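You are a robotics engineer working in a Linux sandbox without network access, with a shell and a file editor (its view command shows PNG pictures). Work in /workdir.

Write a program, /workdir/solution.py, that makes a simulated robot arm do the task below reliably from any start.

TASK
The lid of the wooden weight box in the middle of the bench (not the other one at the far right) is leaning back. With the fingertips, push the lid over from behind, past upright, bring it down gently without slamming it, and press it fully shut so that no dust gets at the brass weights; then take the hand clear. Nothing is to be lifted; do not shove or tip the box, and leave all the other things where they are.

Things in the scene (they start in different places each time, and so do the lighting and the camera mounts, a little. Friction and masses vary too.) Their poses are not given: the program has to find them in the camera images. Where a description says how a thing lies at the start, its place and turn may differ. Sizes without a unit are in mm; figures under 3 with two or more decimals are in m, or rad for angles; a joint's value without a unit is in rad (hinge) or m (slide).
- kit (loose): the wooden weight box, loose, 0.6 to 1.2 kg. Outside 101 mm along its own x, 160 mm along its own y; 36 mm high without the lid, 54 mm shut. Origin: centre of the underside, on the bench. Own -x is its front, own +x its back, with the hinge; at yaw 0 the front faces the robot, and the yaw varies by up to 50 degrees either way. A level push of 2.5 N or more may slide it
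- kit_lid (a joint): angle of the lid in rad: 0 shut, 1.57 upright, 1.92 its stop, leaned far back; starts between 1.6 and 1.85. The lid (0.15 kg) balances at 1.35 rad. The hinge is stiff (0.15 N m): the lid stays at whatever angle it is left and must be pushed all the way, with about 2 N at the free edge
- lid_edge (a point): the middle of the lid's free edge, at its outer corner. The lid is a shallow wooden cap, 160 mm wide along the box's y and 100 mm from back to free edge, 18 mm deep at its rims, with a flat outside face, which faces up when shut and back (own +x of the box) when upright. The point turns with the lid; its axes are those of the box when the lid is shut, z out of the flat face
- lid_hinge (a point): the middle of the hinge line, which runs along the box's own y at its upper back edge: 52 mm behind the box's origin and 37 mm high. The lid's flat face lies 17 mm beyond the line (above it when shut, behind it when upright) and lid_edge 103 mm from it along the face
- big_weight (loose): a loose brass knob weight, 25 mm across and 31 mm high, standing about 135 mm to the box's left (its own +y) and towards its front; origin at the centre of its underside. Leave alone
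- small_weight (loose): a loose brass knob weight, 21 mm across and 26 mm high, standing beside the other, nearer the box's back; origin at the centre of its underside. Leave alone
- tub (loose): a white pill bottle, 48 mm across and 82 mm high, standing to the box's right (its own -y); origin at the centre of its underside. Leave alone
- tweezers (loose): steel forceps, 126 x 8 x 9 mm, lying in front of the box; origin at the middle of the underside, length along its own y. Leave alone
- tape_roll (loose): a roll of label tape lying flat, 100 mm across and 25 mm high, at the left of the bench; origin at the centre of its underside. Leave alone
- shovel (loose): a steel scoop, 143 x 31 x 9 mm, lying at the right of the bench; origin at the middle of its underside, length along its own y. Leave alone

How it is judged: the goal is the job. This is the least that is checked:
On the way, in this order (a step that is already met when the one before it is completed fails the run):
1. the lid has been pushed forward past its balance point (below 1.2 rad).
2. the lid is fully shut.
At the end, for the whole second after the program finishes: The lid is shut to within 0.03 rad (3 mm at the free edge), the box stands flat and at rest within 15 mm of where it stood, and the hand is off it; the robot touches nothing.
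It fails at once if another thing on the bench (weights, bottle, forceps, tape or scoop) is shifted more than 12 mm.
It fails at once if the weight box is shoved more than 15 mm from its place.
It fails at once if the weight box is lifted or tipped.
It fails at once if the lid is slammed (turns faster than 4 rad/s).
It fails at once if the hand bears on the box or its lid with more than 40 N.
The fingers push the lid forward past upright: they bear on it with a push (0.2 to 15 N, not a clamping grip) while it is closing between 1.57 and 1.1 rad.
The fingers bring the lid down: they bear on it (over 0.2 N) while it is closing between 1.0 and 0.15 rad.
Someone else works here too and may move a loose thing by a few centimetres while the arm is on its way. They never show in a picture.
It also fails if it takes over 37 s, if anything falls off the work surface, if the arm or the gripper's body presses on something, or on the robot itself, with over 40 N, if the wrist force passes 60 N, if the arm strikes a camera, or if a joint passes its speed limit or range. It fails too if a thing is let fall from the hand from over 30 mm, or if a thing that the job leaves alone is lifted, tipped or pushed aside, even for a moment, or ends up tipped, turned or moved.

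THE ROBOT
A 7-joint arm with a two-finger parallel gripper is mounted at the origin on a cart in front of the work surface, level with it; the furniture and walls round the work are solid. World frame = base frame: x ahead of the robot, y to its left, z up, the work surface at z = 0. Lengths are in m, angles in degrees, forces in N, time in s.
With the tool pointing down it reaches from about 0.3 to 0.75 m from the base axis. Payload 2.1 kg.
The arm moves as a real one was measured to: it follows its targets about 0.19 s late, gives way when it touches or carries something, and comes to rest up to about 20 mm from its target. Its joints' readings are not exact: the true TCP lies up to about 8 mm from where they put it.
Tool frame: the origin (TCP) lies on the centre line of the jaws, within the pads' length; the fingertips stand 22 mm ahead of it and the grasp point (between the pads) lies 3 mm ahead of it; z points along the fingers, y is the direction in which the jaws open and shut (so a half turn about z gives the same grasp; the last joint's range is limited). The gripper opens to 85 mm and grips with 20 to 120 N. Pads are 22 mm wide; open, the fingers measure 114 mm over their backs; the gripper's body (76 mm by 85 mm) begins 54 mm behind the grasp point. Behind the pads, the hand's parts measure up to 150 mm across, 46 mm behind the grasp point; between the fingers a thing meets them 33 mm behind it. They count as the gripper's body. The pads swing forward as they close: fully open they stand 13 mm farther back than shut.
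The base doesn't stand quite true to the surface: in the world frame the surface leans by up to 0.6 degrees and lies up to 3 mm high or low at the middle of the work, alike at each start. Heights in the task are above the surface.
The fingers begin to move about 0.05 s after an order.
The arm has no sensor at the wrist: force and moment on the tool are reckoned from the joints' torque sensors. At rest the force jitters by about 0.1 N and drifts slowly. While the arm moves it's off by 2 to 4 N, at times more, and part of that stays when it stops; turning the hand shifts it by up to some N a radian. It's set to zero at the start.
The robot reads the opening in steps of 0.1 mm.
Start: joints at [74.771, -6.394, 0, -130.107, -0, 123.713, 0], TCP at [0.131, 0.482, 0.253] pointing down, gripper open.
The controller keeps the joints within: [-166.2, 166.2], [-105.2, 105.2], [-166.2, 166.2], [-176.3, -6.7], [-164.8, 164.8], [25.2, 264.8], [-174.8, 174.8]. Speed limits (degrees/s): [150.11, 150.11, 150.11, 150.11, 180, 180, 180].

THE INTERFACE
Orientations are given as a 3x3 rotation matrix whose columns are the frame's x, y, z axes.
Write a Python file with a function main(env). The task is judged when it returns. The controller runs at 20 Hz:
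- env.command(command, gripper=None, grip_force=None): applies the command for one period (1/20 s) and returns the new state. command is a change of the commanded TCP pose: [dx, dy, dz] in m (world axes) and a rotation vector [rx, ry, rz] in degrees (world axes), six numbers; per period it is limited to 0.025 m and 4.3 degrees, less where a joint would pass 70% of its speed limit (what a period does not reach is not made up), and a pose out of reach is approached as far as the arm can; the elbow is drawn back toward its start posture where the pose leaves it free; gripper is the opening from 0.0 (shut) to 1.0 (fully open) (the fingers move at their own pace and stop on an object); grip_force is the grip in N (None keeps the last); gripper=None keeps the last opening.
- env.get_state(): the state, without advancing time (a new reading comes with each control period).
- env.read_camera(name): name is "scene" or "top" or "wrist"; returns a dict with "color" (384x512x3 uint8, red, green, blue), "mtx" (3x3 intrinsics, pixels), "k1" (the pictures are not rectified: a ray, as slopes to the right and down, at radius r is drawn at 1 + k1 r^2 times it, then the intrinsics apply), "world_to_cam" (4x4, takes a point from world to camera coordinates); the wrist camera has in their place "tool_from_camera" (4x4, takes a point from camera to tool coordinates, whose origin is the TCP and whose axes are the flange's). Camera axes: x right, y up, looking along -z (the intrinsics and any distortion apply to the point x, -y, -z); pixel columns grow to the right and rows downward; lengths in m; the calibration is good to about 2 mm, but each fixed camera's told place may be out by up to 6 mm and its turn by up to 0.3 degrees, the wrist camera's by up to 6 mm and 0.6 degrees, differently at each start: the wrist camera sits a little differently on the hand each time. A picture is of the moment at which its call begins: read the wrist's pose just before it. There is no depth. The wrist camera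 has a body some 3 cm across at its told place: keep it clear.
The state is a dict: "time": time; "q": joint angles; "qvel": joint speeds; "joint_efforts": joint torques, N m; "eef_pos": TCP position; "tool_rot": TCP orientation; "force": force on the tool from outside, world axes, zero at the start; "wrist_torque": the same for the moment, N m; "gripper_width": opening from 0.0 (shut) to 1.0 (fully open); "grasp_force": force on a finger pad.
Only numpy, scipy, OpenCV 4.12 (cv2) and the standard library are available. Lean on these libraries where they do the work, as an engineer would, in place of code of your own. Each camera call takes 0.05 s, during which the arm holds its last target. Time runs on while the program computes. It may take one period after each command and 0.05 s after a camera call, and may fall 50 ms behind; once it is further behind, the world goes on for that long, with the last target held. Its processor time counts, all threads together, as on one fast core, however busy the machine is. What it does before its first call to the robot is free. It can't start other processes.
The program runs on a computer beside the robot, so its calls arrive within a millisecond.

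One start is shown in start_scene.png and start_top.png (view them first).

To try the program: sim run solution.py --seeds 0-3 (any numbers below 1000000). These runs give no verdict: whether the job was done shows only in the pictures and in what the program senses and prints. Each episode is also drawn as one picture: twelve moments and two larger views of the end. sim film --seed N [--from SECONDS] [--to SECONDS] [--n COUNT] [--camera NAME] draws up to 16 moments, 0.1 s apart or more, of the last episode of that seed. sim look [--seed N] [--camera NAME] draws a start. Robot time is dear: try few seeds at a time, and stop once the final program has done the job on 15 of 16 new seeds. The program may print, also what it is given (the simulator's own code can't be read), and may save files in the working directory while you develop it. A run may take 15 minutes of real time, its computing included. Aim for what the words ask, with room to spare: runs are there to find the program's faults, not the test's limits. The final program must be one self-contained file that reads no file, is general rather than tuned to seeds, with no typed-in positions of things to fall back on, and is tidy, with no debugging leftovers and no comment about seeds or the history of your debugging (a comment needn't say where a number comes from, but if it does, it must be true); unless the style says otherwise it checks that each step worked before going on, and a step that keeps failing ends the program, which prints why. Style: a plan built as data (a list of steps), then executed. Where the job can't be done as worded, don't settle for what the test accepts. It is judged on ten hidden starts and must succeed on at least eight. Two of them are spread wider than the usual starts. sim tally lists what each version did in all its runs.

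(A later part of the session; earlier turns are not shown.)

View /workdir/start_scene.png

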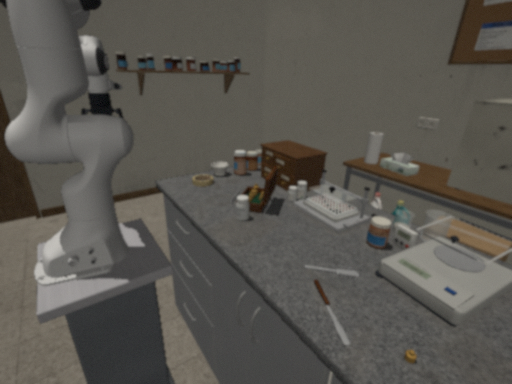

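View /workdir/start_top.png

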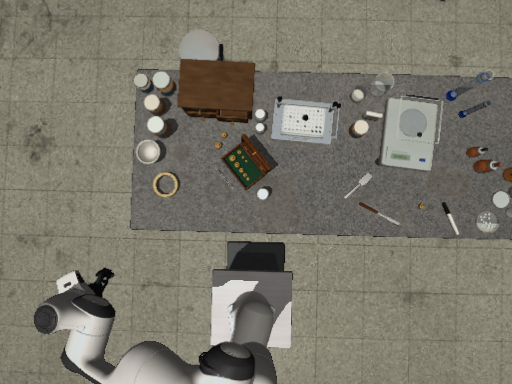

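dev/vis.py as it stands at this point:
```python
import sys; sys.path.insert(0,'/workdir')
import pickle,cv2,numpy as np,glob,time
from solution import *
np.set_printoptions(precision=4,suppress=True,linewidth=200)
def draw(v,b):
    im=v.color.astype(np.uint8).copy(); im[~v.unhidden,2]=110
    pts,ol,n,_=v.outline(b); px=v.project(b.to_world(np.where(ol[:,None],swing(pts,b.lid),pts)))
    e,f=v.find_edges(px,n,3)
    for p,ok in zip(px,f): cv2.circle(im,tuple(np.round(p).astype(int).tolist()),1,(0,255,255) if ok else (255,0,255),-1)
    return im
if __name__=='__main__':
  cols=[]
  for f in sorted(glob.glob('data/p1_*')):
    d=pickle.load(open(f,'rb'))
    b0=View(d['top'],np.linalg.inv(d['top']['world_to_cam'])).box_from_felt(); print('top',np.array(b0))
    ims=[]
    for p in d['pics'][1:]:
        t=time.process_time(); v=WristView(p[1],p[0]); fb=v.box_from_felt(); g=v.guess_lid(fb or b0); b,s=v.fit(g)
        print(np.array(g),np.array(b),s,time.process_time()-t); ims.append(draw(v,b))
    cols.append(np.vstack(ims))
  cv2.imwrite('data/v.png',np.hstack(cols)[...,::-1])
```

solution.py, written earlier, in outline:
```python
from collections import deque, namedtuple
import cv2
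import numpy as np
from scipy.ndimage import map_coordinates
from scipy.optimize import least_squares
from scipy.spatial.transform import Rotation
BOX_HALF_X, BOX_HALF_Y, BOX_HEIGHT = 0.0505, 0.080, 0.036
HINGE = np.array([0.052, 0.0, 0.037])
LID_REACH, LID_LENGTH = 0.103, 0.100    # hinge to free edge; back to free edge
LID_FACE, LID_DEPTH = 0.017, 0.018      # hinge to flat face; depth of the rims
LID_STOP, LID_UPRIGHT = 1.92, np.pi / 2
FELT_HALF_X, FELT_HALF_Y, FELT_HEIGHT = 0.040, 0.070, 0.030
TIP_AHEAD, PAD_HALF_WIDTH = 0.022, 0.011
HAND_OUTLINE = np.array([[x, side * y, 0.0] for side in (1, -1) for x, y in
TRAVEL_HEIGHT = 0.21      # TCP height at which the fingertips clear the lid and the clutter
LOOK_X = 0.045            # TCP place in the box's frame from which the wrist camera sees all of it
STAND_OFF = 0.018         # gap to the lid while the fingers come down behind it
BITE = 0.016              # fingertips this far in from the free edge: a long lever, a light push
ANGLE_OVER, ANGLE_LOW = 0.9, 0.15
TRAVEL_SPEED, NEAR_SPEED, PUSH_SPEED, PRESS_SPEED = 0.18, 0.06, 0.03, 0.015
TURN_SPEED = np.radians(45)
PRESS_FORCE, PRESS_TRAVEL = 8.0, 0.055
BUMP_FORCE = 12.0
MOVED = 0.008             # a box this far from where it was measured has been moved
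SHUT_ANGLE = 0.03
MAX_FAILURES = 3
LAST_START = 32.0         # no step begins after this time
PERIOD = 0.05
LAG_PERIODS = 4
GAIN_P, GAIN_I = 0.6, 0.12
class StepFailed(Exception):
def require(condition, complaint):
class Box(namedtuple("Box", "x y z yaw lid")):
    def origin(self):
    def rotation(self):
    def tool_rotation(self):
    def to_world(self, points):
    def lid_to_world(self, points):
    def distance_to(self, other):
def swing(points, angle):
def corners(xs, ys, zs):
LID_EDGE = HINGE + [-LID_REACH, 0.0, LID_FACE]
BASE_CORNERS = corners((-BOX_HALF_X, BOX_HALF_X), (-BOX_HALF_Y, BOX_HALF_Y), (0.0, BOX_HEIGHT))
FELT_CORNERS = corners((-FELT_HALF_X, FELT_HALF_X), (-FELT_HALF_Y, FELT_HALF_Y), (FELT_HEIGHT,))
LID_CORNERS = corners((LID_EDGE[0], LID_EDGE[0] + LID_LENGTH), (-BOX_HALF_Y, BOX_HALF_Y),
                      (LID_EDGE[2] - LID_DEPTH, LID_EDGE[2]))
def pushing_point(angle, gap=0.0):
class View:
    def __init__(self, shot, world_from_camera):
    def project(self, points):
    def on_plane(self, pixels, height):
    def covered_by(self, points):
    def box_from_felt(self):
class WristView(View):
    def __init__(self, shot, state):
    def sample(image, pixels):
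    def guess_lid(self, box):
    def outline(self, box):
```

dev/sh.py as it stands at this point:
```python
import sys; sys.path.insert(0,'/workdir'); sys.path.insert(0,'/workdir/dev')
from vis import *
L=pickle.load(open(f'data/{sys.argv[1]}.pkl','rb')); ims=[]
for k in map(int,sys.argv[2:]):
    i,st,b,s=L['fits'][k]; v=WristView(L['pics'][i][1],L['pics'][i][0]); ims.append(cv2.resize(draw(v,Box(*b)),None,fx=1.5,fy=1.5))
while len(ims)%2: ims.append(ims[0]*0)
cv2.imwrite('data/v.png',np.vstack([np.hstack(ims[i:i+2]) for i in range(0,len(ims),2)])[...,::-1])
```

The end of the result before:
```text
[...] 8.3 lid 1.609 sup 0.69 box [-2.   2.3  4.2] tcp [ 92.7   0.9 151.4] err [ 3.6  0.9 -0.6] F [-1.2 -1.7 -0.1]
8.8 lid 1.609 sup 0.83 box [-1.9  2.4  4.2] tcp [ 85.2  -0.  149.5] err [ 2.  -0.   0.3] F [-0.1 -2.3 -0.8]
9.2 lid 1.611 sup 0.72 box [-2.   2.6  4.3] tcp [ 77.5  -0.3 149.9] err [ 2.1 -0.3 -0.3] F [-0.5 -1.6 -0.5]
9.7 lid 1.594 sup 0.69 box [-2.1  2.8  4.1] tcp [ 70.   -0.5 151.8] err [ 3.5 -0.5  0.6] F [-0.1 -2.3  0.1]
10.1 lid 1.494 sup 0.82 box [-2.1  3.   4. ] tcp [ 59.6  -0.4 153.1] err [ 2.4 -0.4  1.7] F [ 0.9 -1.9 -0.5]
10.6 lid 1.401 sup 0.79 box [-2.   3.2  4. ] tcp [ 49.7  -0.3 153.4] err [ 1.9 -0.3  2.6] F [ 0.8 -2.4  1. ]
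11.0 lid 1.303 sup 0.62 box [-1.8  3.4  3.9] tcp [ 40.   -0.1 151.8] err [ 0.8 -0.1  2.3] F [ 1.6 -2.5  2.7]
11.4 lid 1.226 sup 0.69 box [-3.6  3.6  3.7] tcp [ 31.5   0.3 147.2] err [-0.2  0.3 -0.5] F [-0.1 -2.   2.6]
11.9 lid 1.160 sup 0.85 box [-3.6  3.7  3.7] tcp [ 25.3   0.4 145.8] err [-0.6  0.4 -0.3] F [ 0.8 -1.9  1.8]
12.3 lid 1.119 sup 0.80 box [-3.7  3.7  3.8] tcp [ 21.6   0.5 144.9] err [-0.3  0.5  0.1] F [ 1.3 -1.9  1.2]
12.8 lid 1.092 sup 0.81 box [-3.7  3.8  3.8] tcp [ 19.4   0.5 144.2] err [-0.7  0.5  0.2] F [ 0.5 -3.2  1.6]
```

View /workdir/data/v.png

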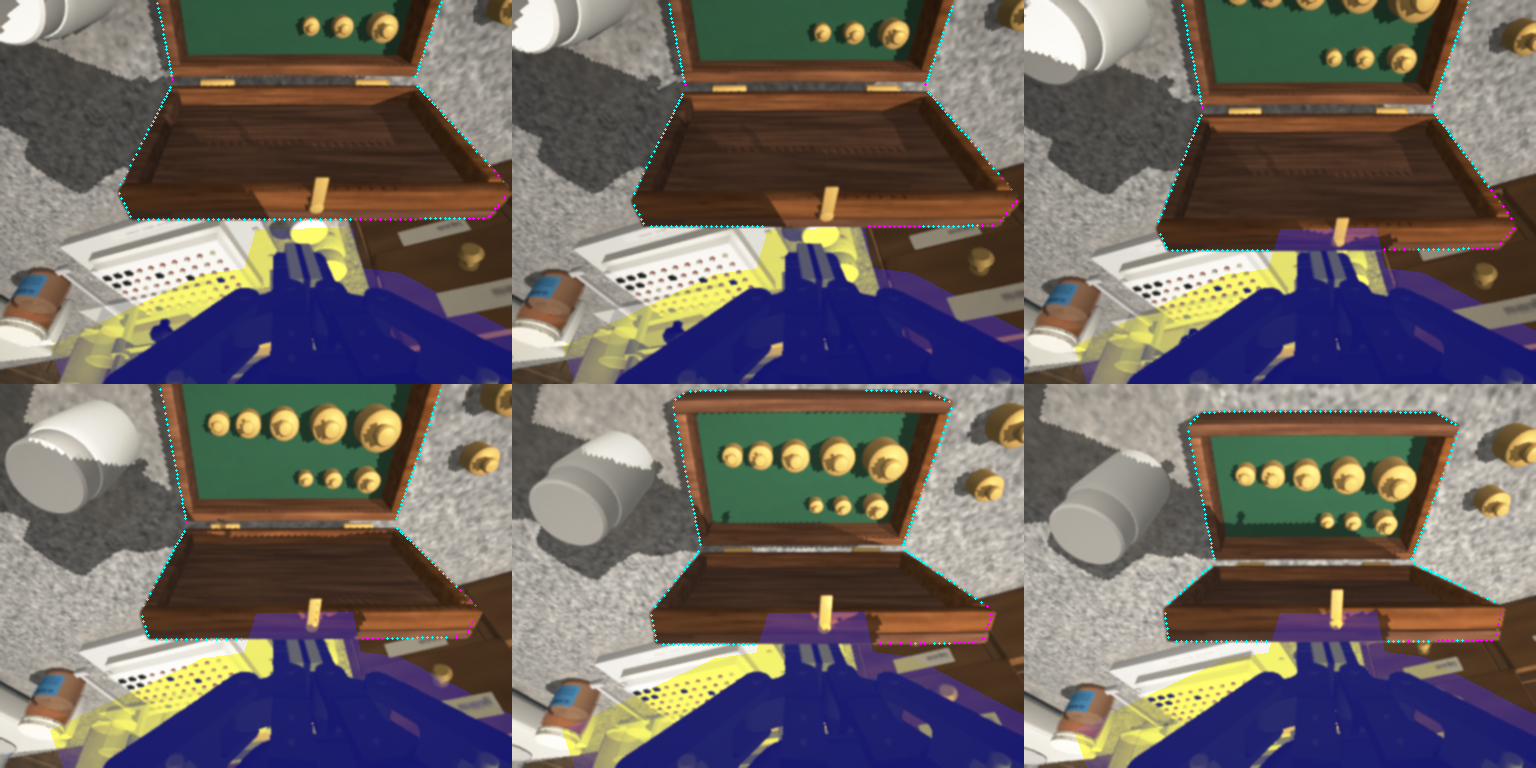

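```bash
cd /workdir; cat > dev/exp2_tail.py <<'E'

def pp(angle,bite,TILT,gap=0.0):
    slope=min(angle,LID_UPRIGHT-TILT)
    inward=np.array([np.cos(slope),0,-np.sin(slope)]); outward=np.array([np.sin(slope),0,np.cos(slope)])
    return swing(LID_EDGE,angle)+bite*inward+gap*outward+Rotation.from_rotvec([0,-TILT,0]).apply([PAD_HALF_WIDTH,0,TIP_AHEAD])
def main(env):
    j=Job(env); j.find_box(); j.go_above_box(); j.check_in_view(); a=j.arm
    for tilt,bites,speed in TRIALS:
        b=j.box; tilt=np.radians(tilt)
        op=lambda t: swing(np.array([-0.051,0.03,0.036]),t)+[-0.011,0,0.008]
        a.follow([b.to_world(op(b.lid)+[-0.015,0,0.04]),b.to_world(op(b.lid)+[-0.015,0,0])],0.06); a.settle()
        a.follow(b.to_world([op(t) for t in np.linspace(b.lid,1.83,8)]),0.04); a.settle()
        j.go_above_box(); j.check_in_view(); b=j.box
        bite=lambda t: np.interp(t,[1.2,1.65,2.05],bites)
        R=b.rotation*Rotation.from_rotvec([0,-tilt,0])*Rotation.from_rotvec([np.pi,0,0])
        p=pp(b.lid+0.17,bite(b.lid+0.17),tilt)
        a.follow([b.to_world([p[0],0,0.19])],0.07,R); a.settle()
        a.follow([b.to_world(p)],0.05); a.settle()
        path=b.to_world([pp(t,bite(t),tilt) for t in np.linspace(b.lid+0.17,1.2,30)])
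        log=[]; _t=Arm.tick
        def tick(self,p,r,y=False):
            _t(self,p,r,y); log.append((p,self.state))
        Arm.tick=tick
        a.follow(path,speed); a.settle(0.006); Arm.tick=_t
        Ri=b.rotation.inv()
        for i in range(5,len(log),3):
            s=log[i][1]; print('   ',np.round(Ri.apply(s['eef_pos']-b.origin)*1000,1),np.round(Ri.apply(s['eef_pos']-log[i-3][0])*1000,1),np.round(Ri.apply(np.mean([l[1]['force'] for l in log[i-2:i+1]],0)),1))
        j.go_above_box(); j.check_in_view()
        print('t',env.get_state()['time'],np.degrees(tilt),bites,speed,'lid %.2f -> %.2f'%(b.lid,j.box.lid),'slide',np.round(Ri.apply(j.box.origin-b.origin)*1000,1))
E
(cat solution.py; echo "TRIALS=[(22,[0.020,0.015,0.028],0.06),(22,[0.020,0.015,0.028],0.025)]"; cat dev/exp2_tail.py) > dev/eC.py
sim run dev/eC.py --seeds 2
```

```bash
cd /workdir; rm -f data/looks.txt; for s in $(seq 10 39); do echo $s $(sim look --seed $s --camera top | cut -d' ' -f2) >> data/looks.txt; done
cat > dev/survey.py <<'E'
import sys; sys.path.insert(0,'/workdir')
import pickle
from solution import *
c=pickle.load(open('data/p0_0.pkl','rb'))['top']; ims=[]
for l in open('data/looks.txt'):
    s,f=l.split(); im=cv2.imread(f); c['color']=im[...,::-1]
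    b=View(c,np.linalg.inv(c['world_to_cam'])).box_from_felt()
    print(s,None if b is None else (np.round([b.x,b.y],3),round(np.degrees(b.yaw)),b.to_world([0.14,0,0]).round(3)))
    t=cv2.resize(im[70:250,130:330],None,fx=1.3,fy=1.3); cv2.putText(t,s,(2,14),0,0.5,(0,255,255)); ims.append(t)
cv2.imwrite('data/v.png',np.vstack([np.hstack(ims[i:i+6]) for i in range(0,30,6)]))
E
python3 dev/survey.py
```

View /workdir/data/v.png

```text
seed 2: ran (34.0 s)
  peaks (forces smoothed over 0.04 s; joint_speed as a share of its limit): {'wrist_N': 8.7, 'joint_speed': 0.47}
  printed:
        [127.7   0.4 116.5] [ 1.9  0.4 -3.9] [-1.1 -2.6 -0. ]
        [127.2   2.1 118.4] [ 6.   2.1 -6.1] [-1.  -3.1 -0.5]
        [122.6   4.1 124.9] [ 8.8  4.1 -5.7] [-0.6 -1.2 -0.7]
        [112.2   4.9 135.2] [ 8.3  4.9 -2.7] [ 0.  -1.5 -1.2]
        [ 97.5   3.7 144.8] [ 5.4  3.7 -0.3] [-0.2 -1.8 -0.4]
        [ 83.5   1.8 151.4] [4.8 1.8 1.7] [ 0.8 -1.6 -1.2]
        [ 69.3   0.3 152.3] [4.1 0.3 2.5] [ 1.4 -1.5  0.1]
        [ 56.    0.2 152. ] [2.2 0.2 3.4] [ 1.6 -2.1  2.2]
        [4.570e+01 1.000e-01 1.518e+02] [0.2 0.1 5. ] [ 1.4 -1.9  2.5]
        [ 40.2  -1.1 151.6] [-0.6 -1.1  6.2] [ 1.9 -0.5  4. ]
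        [ 39.3  -1.3 151.4] [-0.6 -1.3  6.3] [ 2.5 -2.1  3.1]
        [ 39.3  -1.2 151.3] [-0.7 -1.2  6.2] [ 2.  -2.5  4.3]
        [ 39.3  -1.2 151.3] [-0.7 -1.2  6.2] [ 1.8 -2.4  4.8]
        [ 39.3  -1.2 151.3] [-0.7 -1.2  6.1] [ 1.7 -3.1  5.5]
        [ 39.2  -1.2 151.2] [-0.7 -1.2  6.1] [ 2.1 -2.8  6.1]
        [ 39.2  -1.1 151.1] [-0.7 -1.1  6. ] [ 2.1 -2.5  7.5]
    t 18.15 22.0 [0.02, 0.015, 0.028] 0.06 lid 1.88 -> 1.77 slide [-48.3  -1.8  -0.8]
        [1.311e+02 1.000e-01 1.138e+02] [ 0.8  0.1 -2.8] [-1.2 -4.2 -1.6]
        [131.    0.3 113.8] [ 1.5  0.3 -3.4] [-1.  -5.1 -1.3]
        [130.8   1.  114.3] [ 2.6  1.  -3.9] [-1.1 -4.4  0.6]
        [130.9   2.4 117. ] [ 4.5  2.4 -2.8] [-0.9 -2.4 -1.1]
        [129.2   3.  120.4] [ 5.   3.  -1.4] [-0.5 -1.9 -1.1]
        [125.2   2.4 123.1] [ 3.6  2.4 -1.1] [-1.6 -2.  -0.4]
        [120.9   2.1 125.7] [ 2.4  2.1 -1.1] [ 0.3 -2.3  0.7]
        [117.    2.  128.6] [ 2.   2.  -1.1] [-0.9 -2.3 -0.1]
        [112.8   1.8 131.9] [ 1.6  1.8 -0.8] [-1.1 -0.9 -0.6]
        [108.    1.8 135.4] [ 1.2  1.8 -0.4] [-0.6 -2.  -0.9]
        [102.9   1.6 138.6] [ 0.6  1.6 -0.3] [-0.3 -1.5 -1.6]
        [ 99.    1.  141.9] [ 1.7  1.  -0.1] [ 0.8 -1.8 -0.4]
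        [ 95.2   0.  144.7] [ 2.9  0.  -0.2] [ 1.3 -1.9 -1.1]
        [ 89.4  -0.2 147.3] [ 2.3 -0.2 -0.4] [ 2.  -2.1 -1.4]
        [ 8.290e+01 -1.000e-01  1.497e+02] [ 1.4 -0.1  0.4] [ 2.  -1.9 -0.5]
        [ 76.6  -0.5 150.9] [ 0.9 -0.5  1.1] [ 1.5 -1.4  0.5]
        [ 71.   -1.2 150.8] [ 0.9 -1.2  0.8] [ 0.4 -1.9 -0.8]
        [ 65.9  -1.2 150.8] [ 1.  -1.2  0.9] [ 2.  -2.7  0.2]
        [ 60.7  -0.6 150.7] [ 0.7 -0.6  1.2] [ 0.9 -2.7 -0.3]
        [ 55.8  -0.3 150.6] [ 0.3 -0.3  1.7] [ 0.4 -2.3  1.3]
        [ 51.8  -0.4 150.5] [ 0.3 -0.4  2.3] [ 0.8 -2.3  1.2]
        [ 48.6  -0.4 150.3] [ 0.6 -0.4  3. ] [ 1.6 -2.2  1.5]
        [ 45.9  -0.3 150.2] [ 0.7 -0.3  3.6] [ 1.1 -3.1  2.3]
        [ 4.380e+01 -1.000e-01  1.501e+02] [ 0.9 -0.1  4.1] [ 1.9 -2.9  3.8]
        [ 42.2   0.  150. ] [0.9 0.  4.5] [ 2.7 -1.3  3.5]
        [4.13e+01 1.00e-01 1.50e+02] [1.  0.1 4.7] [ 2.  -1.5  5.5]
        [ 40.9   0.2 149.9] [1.  0.2 4.8] [ 2.1 -2.   6.2]
    t 32.7 22.0 [0.02, 0.015, 0.028] 0.025 lid 1.92 -> 1.90 slide [-58.6   0.2  -0.9]
seed 2 drawn, picture: /workdir/pics/film_9_2.png
1 run
```

```text
10 (array([ 0.459, -0.133]), -57, array([ 0.534, -0.251,  0.   ]))
11 (array([0.437, 0.054]), -64, array([ 0.498, -0.072,  0.   ]))
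12 (array([0.507, 0.123]), -46, array([0.604, 0.023, 0.   ]))
13 (array([0.553, 0.118]), -43, array([0.655, 0.022, 0.   ]))
14 (array([0.486, 0.212]), 36, array([0.6  , 0.294, 0.   ]))
15 (array([0.453, 0.066]), -64, array([ 0.513, -0.061,  0.   ]))
16 (array([ 0.537, -0.047]), -39, array([ 0.645, -0.136,  0.   ]))
17 (array([ 0.553, -0.152]), -12, array([ 0.69 , -0.181,  0.   ]))
18 (array([ 0.443, -0.086]), -17, array([ 0.576, -0.128,  0.   ]))
19 (array([0.457, 0.134]), -33, array([0.575, 0.058, 0.   ]))
20 (array([0.505, 0.06 ]), 17, array([0.639, 0.102, 0.   ]))
21 (array([ 0.475, -0.015]), -65, array([ 0.533, -0.142,  0.   ]))
22 (array([ 0.438, -0.061]), 15, array([ 0.573, -0.025,  0.   ]))
23 (array([0.423, 0.098]), 35, array([0.538, 0.179, 0.   ]))
24 (array([ 0.524, -0.073]), -20, array([ 0.656, -0.12 ,  0.   ]))
25 (array([ 0.517, -0.056]), -28, array([ 0.641, -0.121,  0.   ]))
26 (array([ 0.467, -0.022]), 20, array([0.599, 0.026, 0.   ]))
27 (array([0.421, 0.061]), -22, array([0.55 , 0.008, 0.   ]))
28 (array([0.513, 0.162]), -67, array([0.567, 0.033, 0.   ]))
29 (array([ 0.499, -0.096]), -33, array([ 0.616, -0.173,  0.   ]))
30 (array([ 0.439, -0.057]), -9, array([ 0.577, -0.079,  0.   ]))
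31 (array([ 0.489, -0.211]), -18, array([ 0.622, -0.255,  0.   ]))
32 (array([0.527, 0.118]), -1, array([0.667, 0.116, 0.   ]))
33 (array([ 0.414, -0.031]), -29, array([ 0.536, -0.099,  0.   ]))
34 (array([0.493, 0.114]), 5, array([0.633, 0.125, 0.   ]))
35 (array([0.49 , 0.087]), 38, array([0.6  , 0.174, 0.   ]))
36 (array([ 0.405, -0.005]), -28, array([ 0.529, -0.07 ,  0.   ]))
37 (array([ 0.393, -0.001]), 4, array([0.533, 0.009, 0.   ]))
38 (array([ 0.51 , -0.051]), -7, array([ 0.649, -0.069,  0.   ]))
39 (array([0.449, 0.083]), -32, array([0.568, 0.009, 0.   ]))
```

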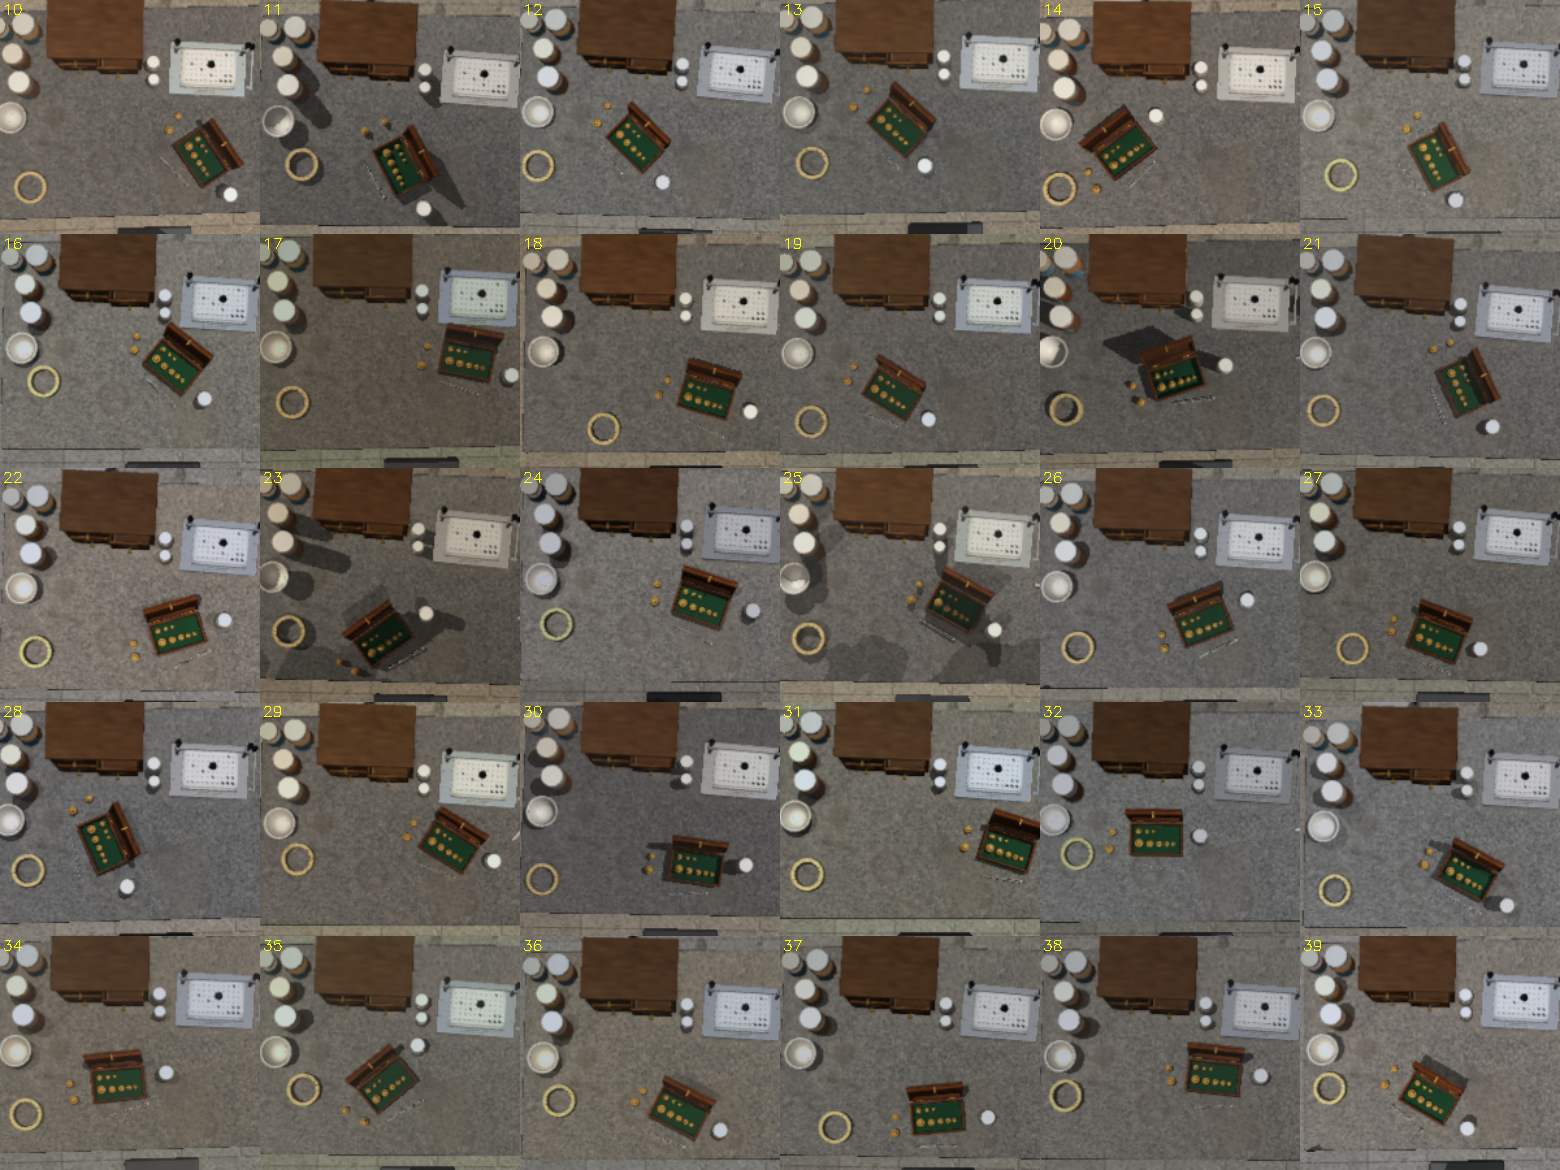

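```bash
cd /workdir; sed -i 's/np.linspace(b.lid,1.83,8)/np.linspace(b.lid,1.785,8)/; s/p=pp(b.lid+0.17,bite(b.lid+0.17),tilt)/p=pp(b.lid,bite(b.lid),tilt)+[0.018,0,-0.004]/; s/np.linspace(b.lid+0.17,1.2,30)/np.linspace(b.lid,1.1,30)/; s/\[1.2,1.65,2.05\]/[1.3,1.65,1.85]/; s/^def main(env):/def main(env):\n    np.set_printoptions(suppress=True)/' dev/exp2_tail.py
(cat solution.py; echo "TRIALS=[(10,[0.018,0.014,0.019],0.09),(10,[0.018,0.014,0.019],0.04)]"; cat dev/exp2_tail.py) > dev/eC.py
sim run dev/eC.py --seeds 2
```

```text
seed 2: ran (30.8 s)
  peaks (forces smoothed over 0.04 s; joint_speed as a share of its limit): {'wrist_N': 4.62, 'joint_speed': 0.23}
  printed:
        [124.   -0.2 131.3] [ 5.4 -0.2 -3.1] [-0.8 -3.2  0.4]
        [117.3   0.1 129.4] [12.2  0.1 -8.1] [ 0.7 -1.5 -0.7]
        [100.5   1.6 136.6] [ 12.5   1.6 -10.8] [-0.2 -2.3 -1. ]
        [ 77.2   3.5 149.5] [10.4  3.5  0.7] [ 1.6 -1.9 -1. ]
        [ 52.6   2.1 153.7] [3.8 2.1 7.1] [ 0.4 -2.   0.8]
        [ 37.5  -0.4 152.1] [-0.3 -0.4  7.5] [ 1.5 -0.2  2.7]
        [ 31.4  -2.8 147.5] [-4.2 -2.8  3.4] [ 1.5 -1.8  1.8]
        [ 30.8  -3.1 146.9] [-4.8 -3.1  2.8] [ 2.9 -1.8  2. ]
        [ 30.8  -3.1 146.9] [-4.8 -3.1  2.8] [ 2.6 -1.6  1.4]
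        [ 30.8  -3.1 146.9] [-4.8 -3.1  2.8] [ 2.9 -1.5  1.5]
        [ 30.9  -3.  146.6] [-4.7 -3.   2.6] [ 2.4 -1.6  1.9]
    t 16.5 10.0 [0.018, 0.014, 0.019] 0.09 lid 1.83 -> 1.61 slide [-44.3  -2.7  -0.3]
        [132.5   0.5 127.2] [ 1.8  0.5 -1.8] [-0.2 -3.1  1.3]
        [132.3   0.3 126.8] [ 4.1  0.3 -2.7] [-0.4 -2.5  0.6]
        [130.7  -0.7 125.6] [ 6.7 -0.7 -4.9] [-0.2 -1.5 -1.4]
        [125.2  -1.4 126.6] [ 6.9 -1.4 -5.2] [-0.8 -2.2 -1.1]
        [116.2   0.  131.1] [ 4.7  0.  -2.8] [-0.6 -2.2 -0.4]
        [106.9   1.4 137.1] [ 2.5  1.4 -0.8] [-0.3 -2.8 -0.1]
        [ 99.7   0.3 142.1] [ 2.9  0.3 -0.6] [ 0.4 -1.4 -1. ]
        [ 93.2  -1.3 145.5] [ 4.7 -1.3 -1.6] [ 1.5 -1.5 -0.8]
        [ 83.4  -0.9 148. ] [ 4.1 -0.9 -0.9] [ 1.7 -3.  -1.1]
        [ 71.3   0.6 149.4] [1.3 0.6 0.4] [ 0.6 -3.1 -2.3]
        [ 61.1   0.7 149.7] [-0.2  0.7  1.3] [ 0.7 -0.9 -1.1]
        [ 54.4  -0.3 149.6] [ 0.8 -0.3  2.3] [ 1.  -3.8 -0.5]
        [ 48.8  -1.  149.4] [ 1.8 -1.   3. ] [ 1.3 -3.   1.2]
        [ 43.1  -0.3 149.3] [ 1.5 -0.3  3.8] [ 1.6 -2.8  3.7]
        [ 38.8   0.5 149.2] [0.8 0.5 4.5] [ 1.8 -2.1  2.4]
        [ 36.5   0.3 148.7] [0.5 0.3 4.5] [ 2.  -2.   2.9]
        [ 35.1  -0.5 147.2] [-0.5 -0.5  3.1] [ 1.1 -1.8  3.1]
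    t 29.5 10.0 [0.018, 0.014, 0.019] 0.04 lid 1.92 -> 1.77 slide [-55.1  -0.5  -0.8]
seed 2 drawn, picture: /workdir/pics/film_10_2.png
1 run
```

```bash
cd /workdir; sim film --seed 2 --from 25.2 --to 28.2 --n 16 --camera wrist;  sim film --seed 2 --from 25.2 --to 28.2 --n 16 --camera scene
```

```text
picture: /workdir/pics/part_1_2.png
picture: /workdir/pics/part_2_2.png
```

View /workdir/pics/part_1_2.png

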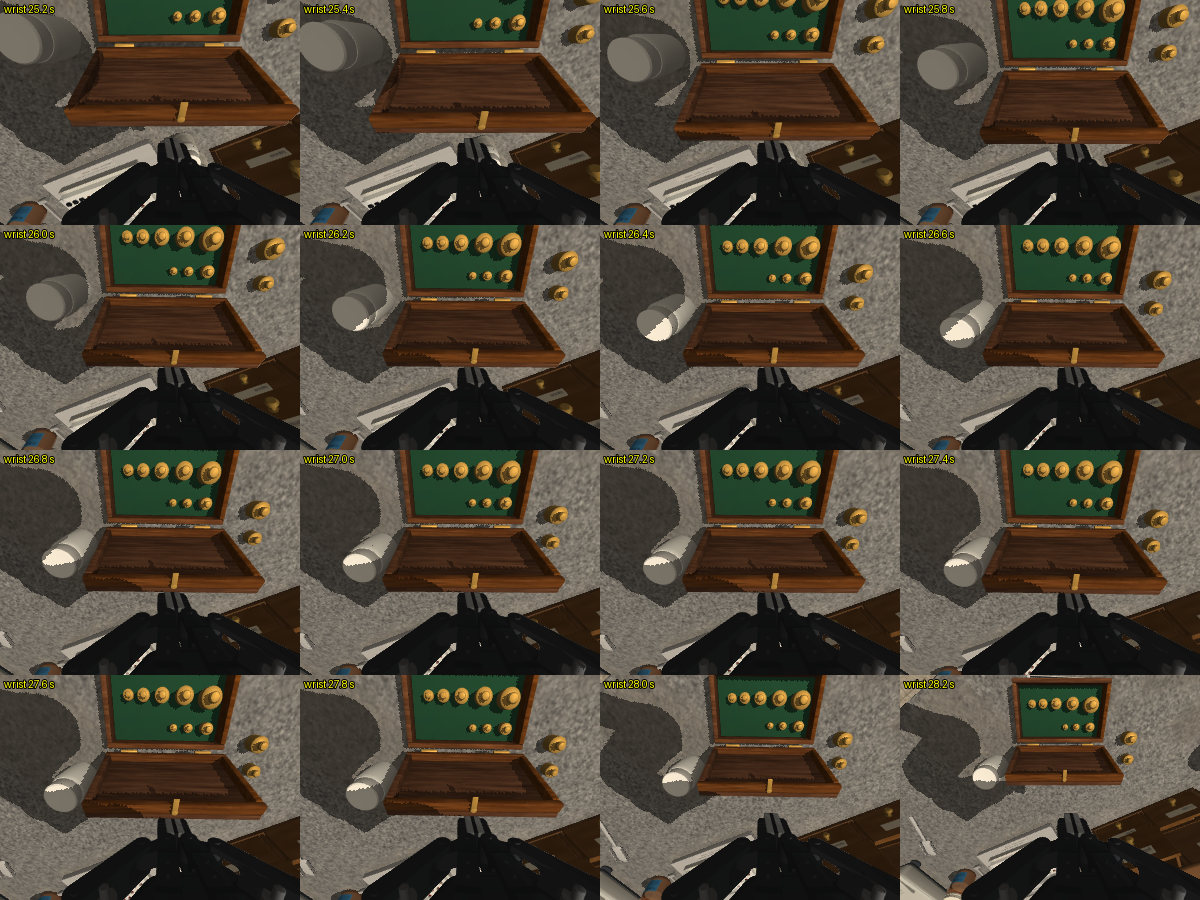

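```bash
cd /workdir; for s in 10 11 20 23 25 30; do echo $s $(sim look --seed $s --camera wrist | cut -d' ' -f2); done > data/wl.txt; cat > dev/tips.py <<'E'
import sys; sys.path.insert(0,'/workdir')
import pickle
from solution import *
def crop(im,c,pts,r0,r1,c0,c1,k):
    v=View(dict(c,color=im),np.array(c['tool_from_camera'])); o=cv2.resize(im[r0:r1,c0:c1],None,fx=k,fy=k,interpolation=cv2.INTER_CUBIC)
    for p in v.project(np.array(pts)): cv2.circle(o,(int((p[0]-c0+.5)*k),int((p[1]-r0+.5)*k)),2,(255,0,0),-1)
    return o
A=[];B=[]
for f in ('p1_543_219','p1_549_42','r_524_36'):
    d=pickle.load(open(f'data/{f}.pkl','rb')); c=d['pics'][3 if f[0]=='p' else 1][1]
    A.append(crop(c['color'],c,[[x,y,z] for x in(-.011,) for y in(-.007,0,.007) for z in (.022,-.0155)],210,310,230,355,4))
op=[[x,y,z] for x in(-.011,.011) for y in(-.0425,.0425) for z in (.009,-.0285)]
for f in('p0_0','p0_1'):
    c=pickle.load(open(f'data/{f}.pkl','rb'))['wrist']; B.append(crop(c['color'],c,op,225,340,170,420,3))
for l in open('data/wl.txt'):
    B.append(crop(cv2.imread(l.split()[1])[...,::-1].copy(),c,op,225,340,170,420,3))
cv2.imwrite('data/v.png',np.vstack([np.hstack(A)]+[np.hstack(B[i:i+2]) for i in range(0,8,2)])[...,::-1])
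E
python3 dev/tips.py
```

View /workdir/data/v.png

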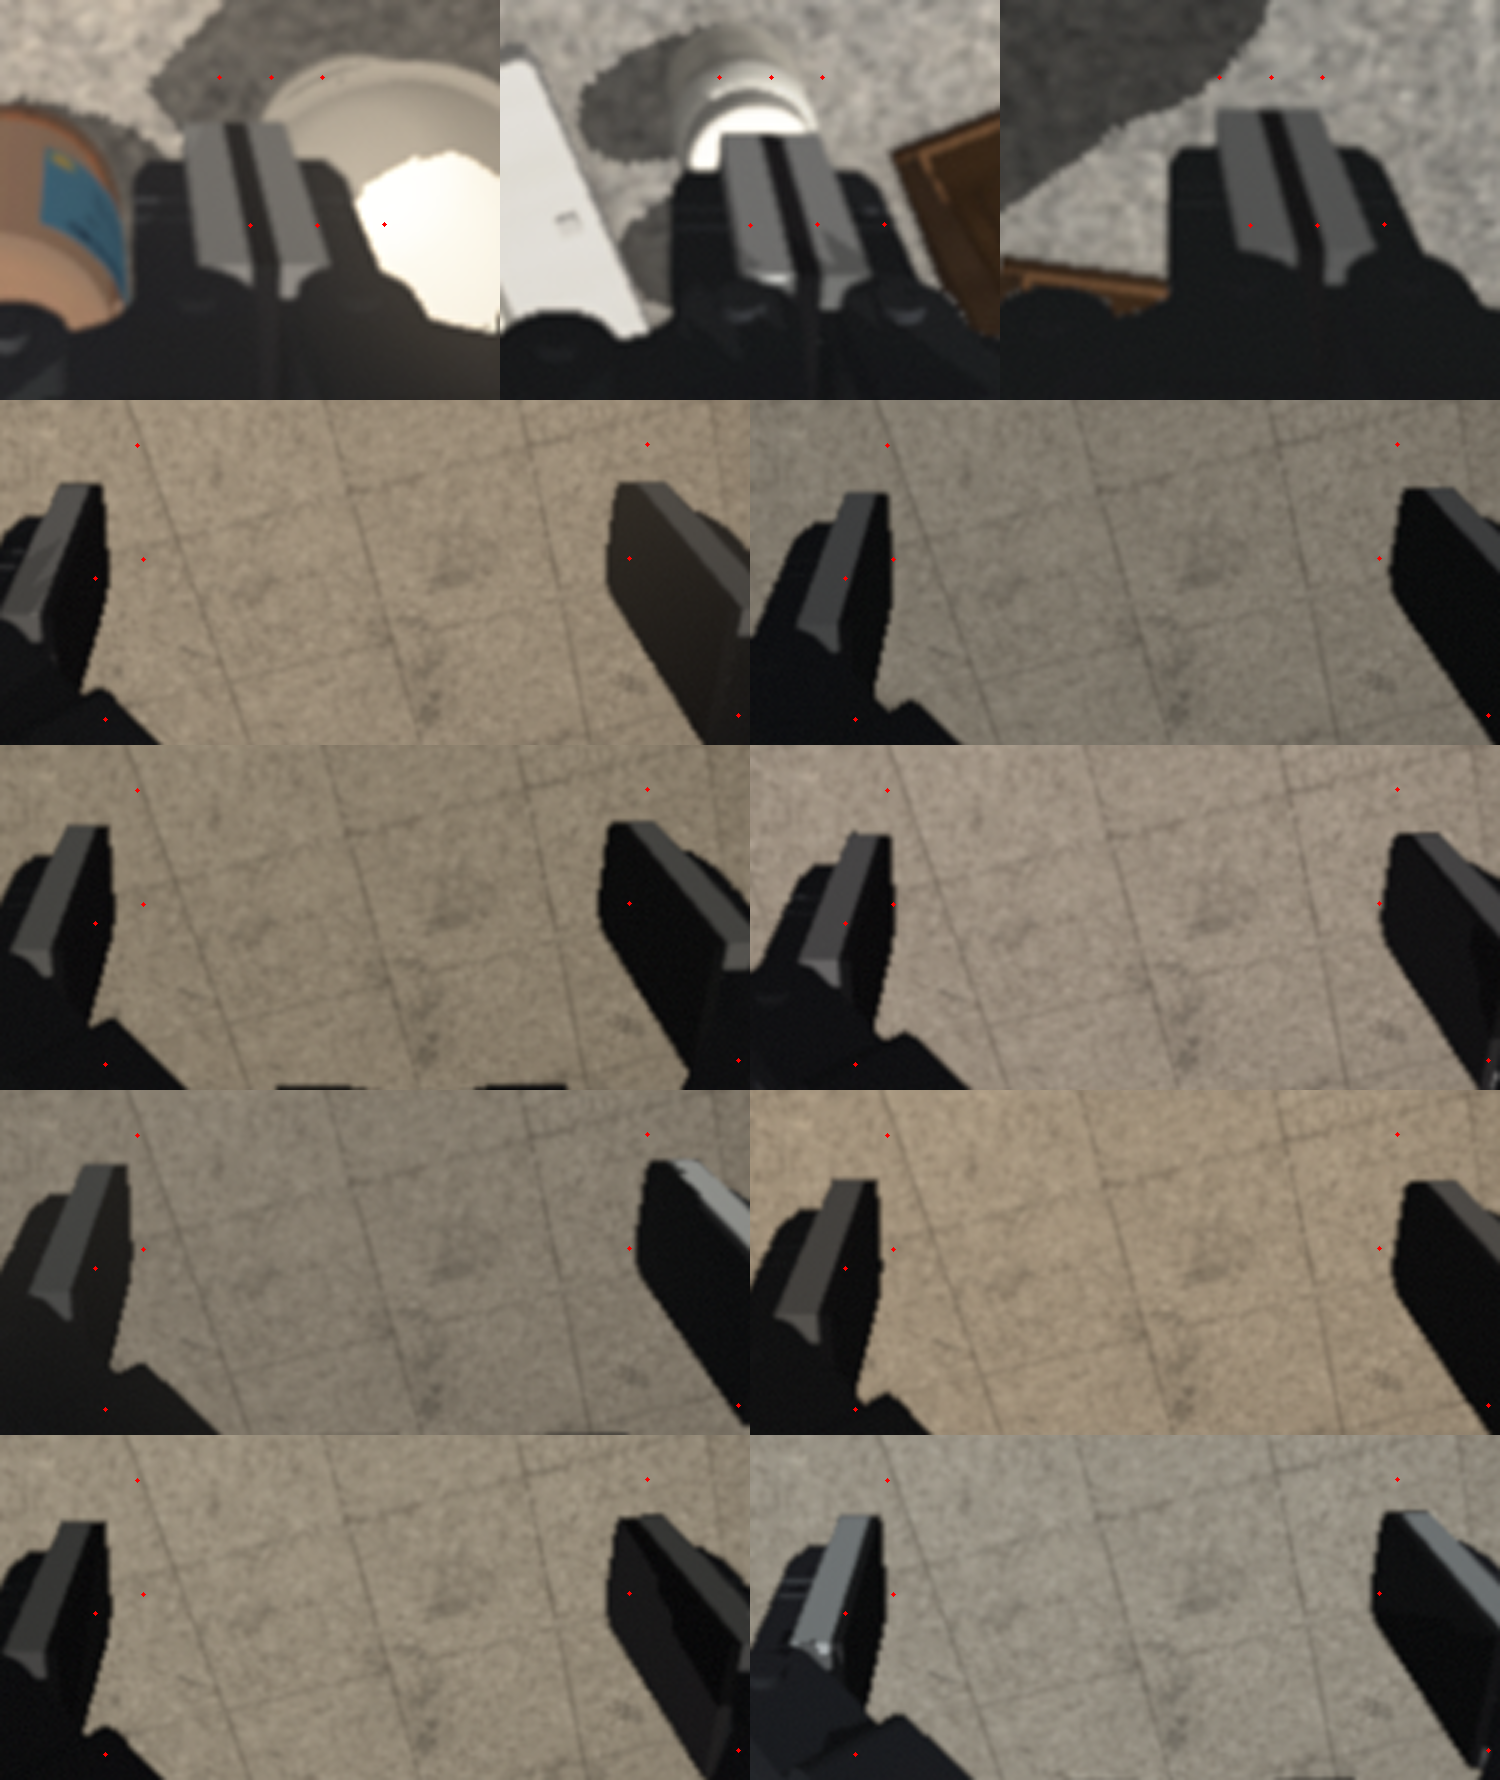

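```bash
cd /workdir; cat > dev/felt.py <<'E'
import sys; sys.path.insert(0,'/workdir'); sys.path.insert(0,'/workdir/dev')
from vis import *
obs=[]
def add(s,c,b):
    v=WristView(c,s); b,sup=v.fit(b)
    if v.project(b.to_world(np.array([[-0.05,0,0.036]])))[0,1]<8 or b.lid<1.15 or sup<0.7: return b
    P=np.array([[0.042,y,0.028] for y in np.linspace(-0.06,-0.005,12)]); px=v.project(b.to_world(P))
    e,f=v.find_edges(px,np.tile([0,-1.],(12,1)),9)
    if f.mean()>0.8: obs.append((v,b,e[f]))
    return b
for f in glob.glob('data/p1_*'):
    d=pickle.load(open(f,'rb'))
    for p in d['pics'][1:]:
        v=WristView(p[1],p[0]); add(p[0],p[1],v.guess_lid(v.box_from_felt()))
for n in('eA','eB'):
    L=pickle.load(open(f'data/{n}.pkl','rb')); b=Box(*L['box'])
    for s,c,k in L['pics']: b=add(s,c,b)
def res(p):
    return [np.median(b.rotation.inv().apply(v.on_plane(e,b.z+p[1])-b.origin)[:,0])-p[0] for v,b,e in obs]
r=least_squares(res,[0.042,0.028]); print(r.x,len(obs),np.round(r.fun*1000,1))
E
python3 dev/felt.py
```

```text
[0.0423 0.0132] 23 [-0.5  0.3 -0.6  0.   0.1 -0.8 -0.2  0.1 -0.1  0.   0.2  0.2  0.2  0.2  0.2  0.2 -0.2 -0.   0.2 -0.1 -0.   0.   0.7]
```

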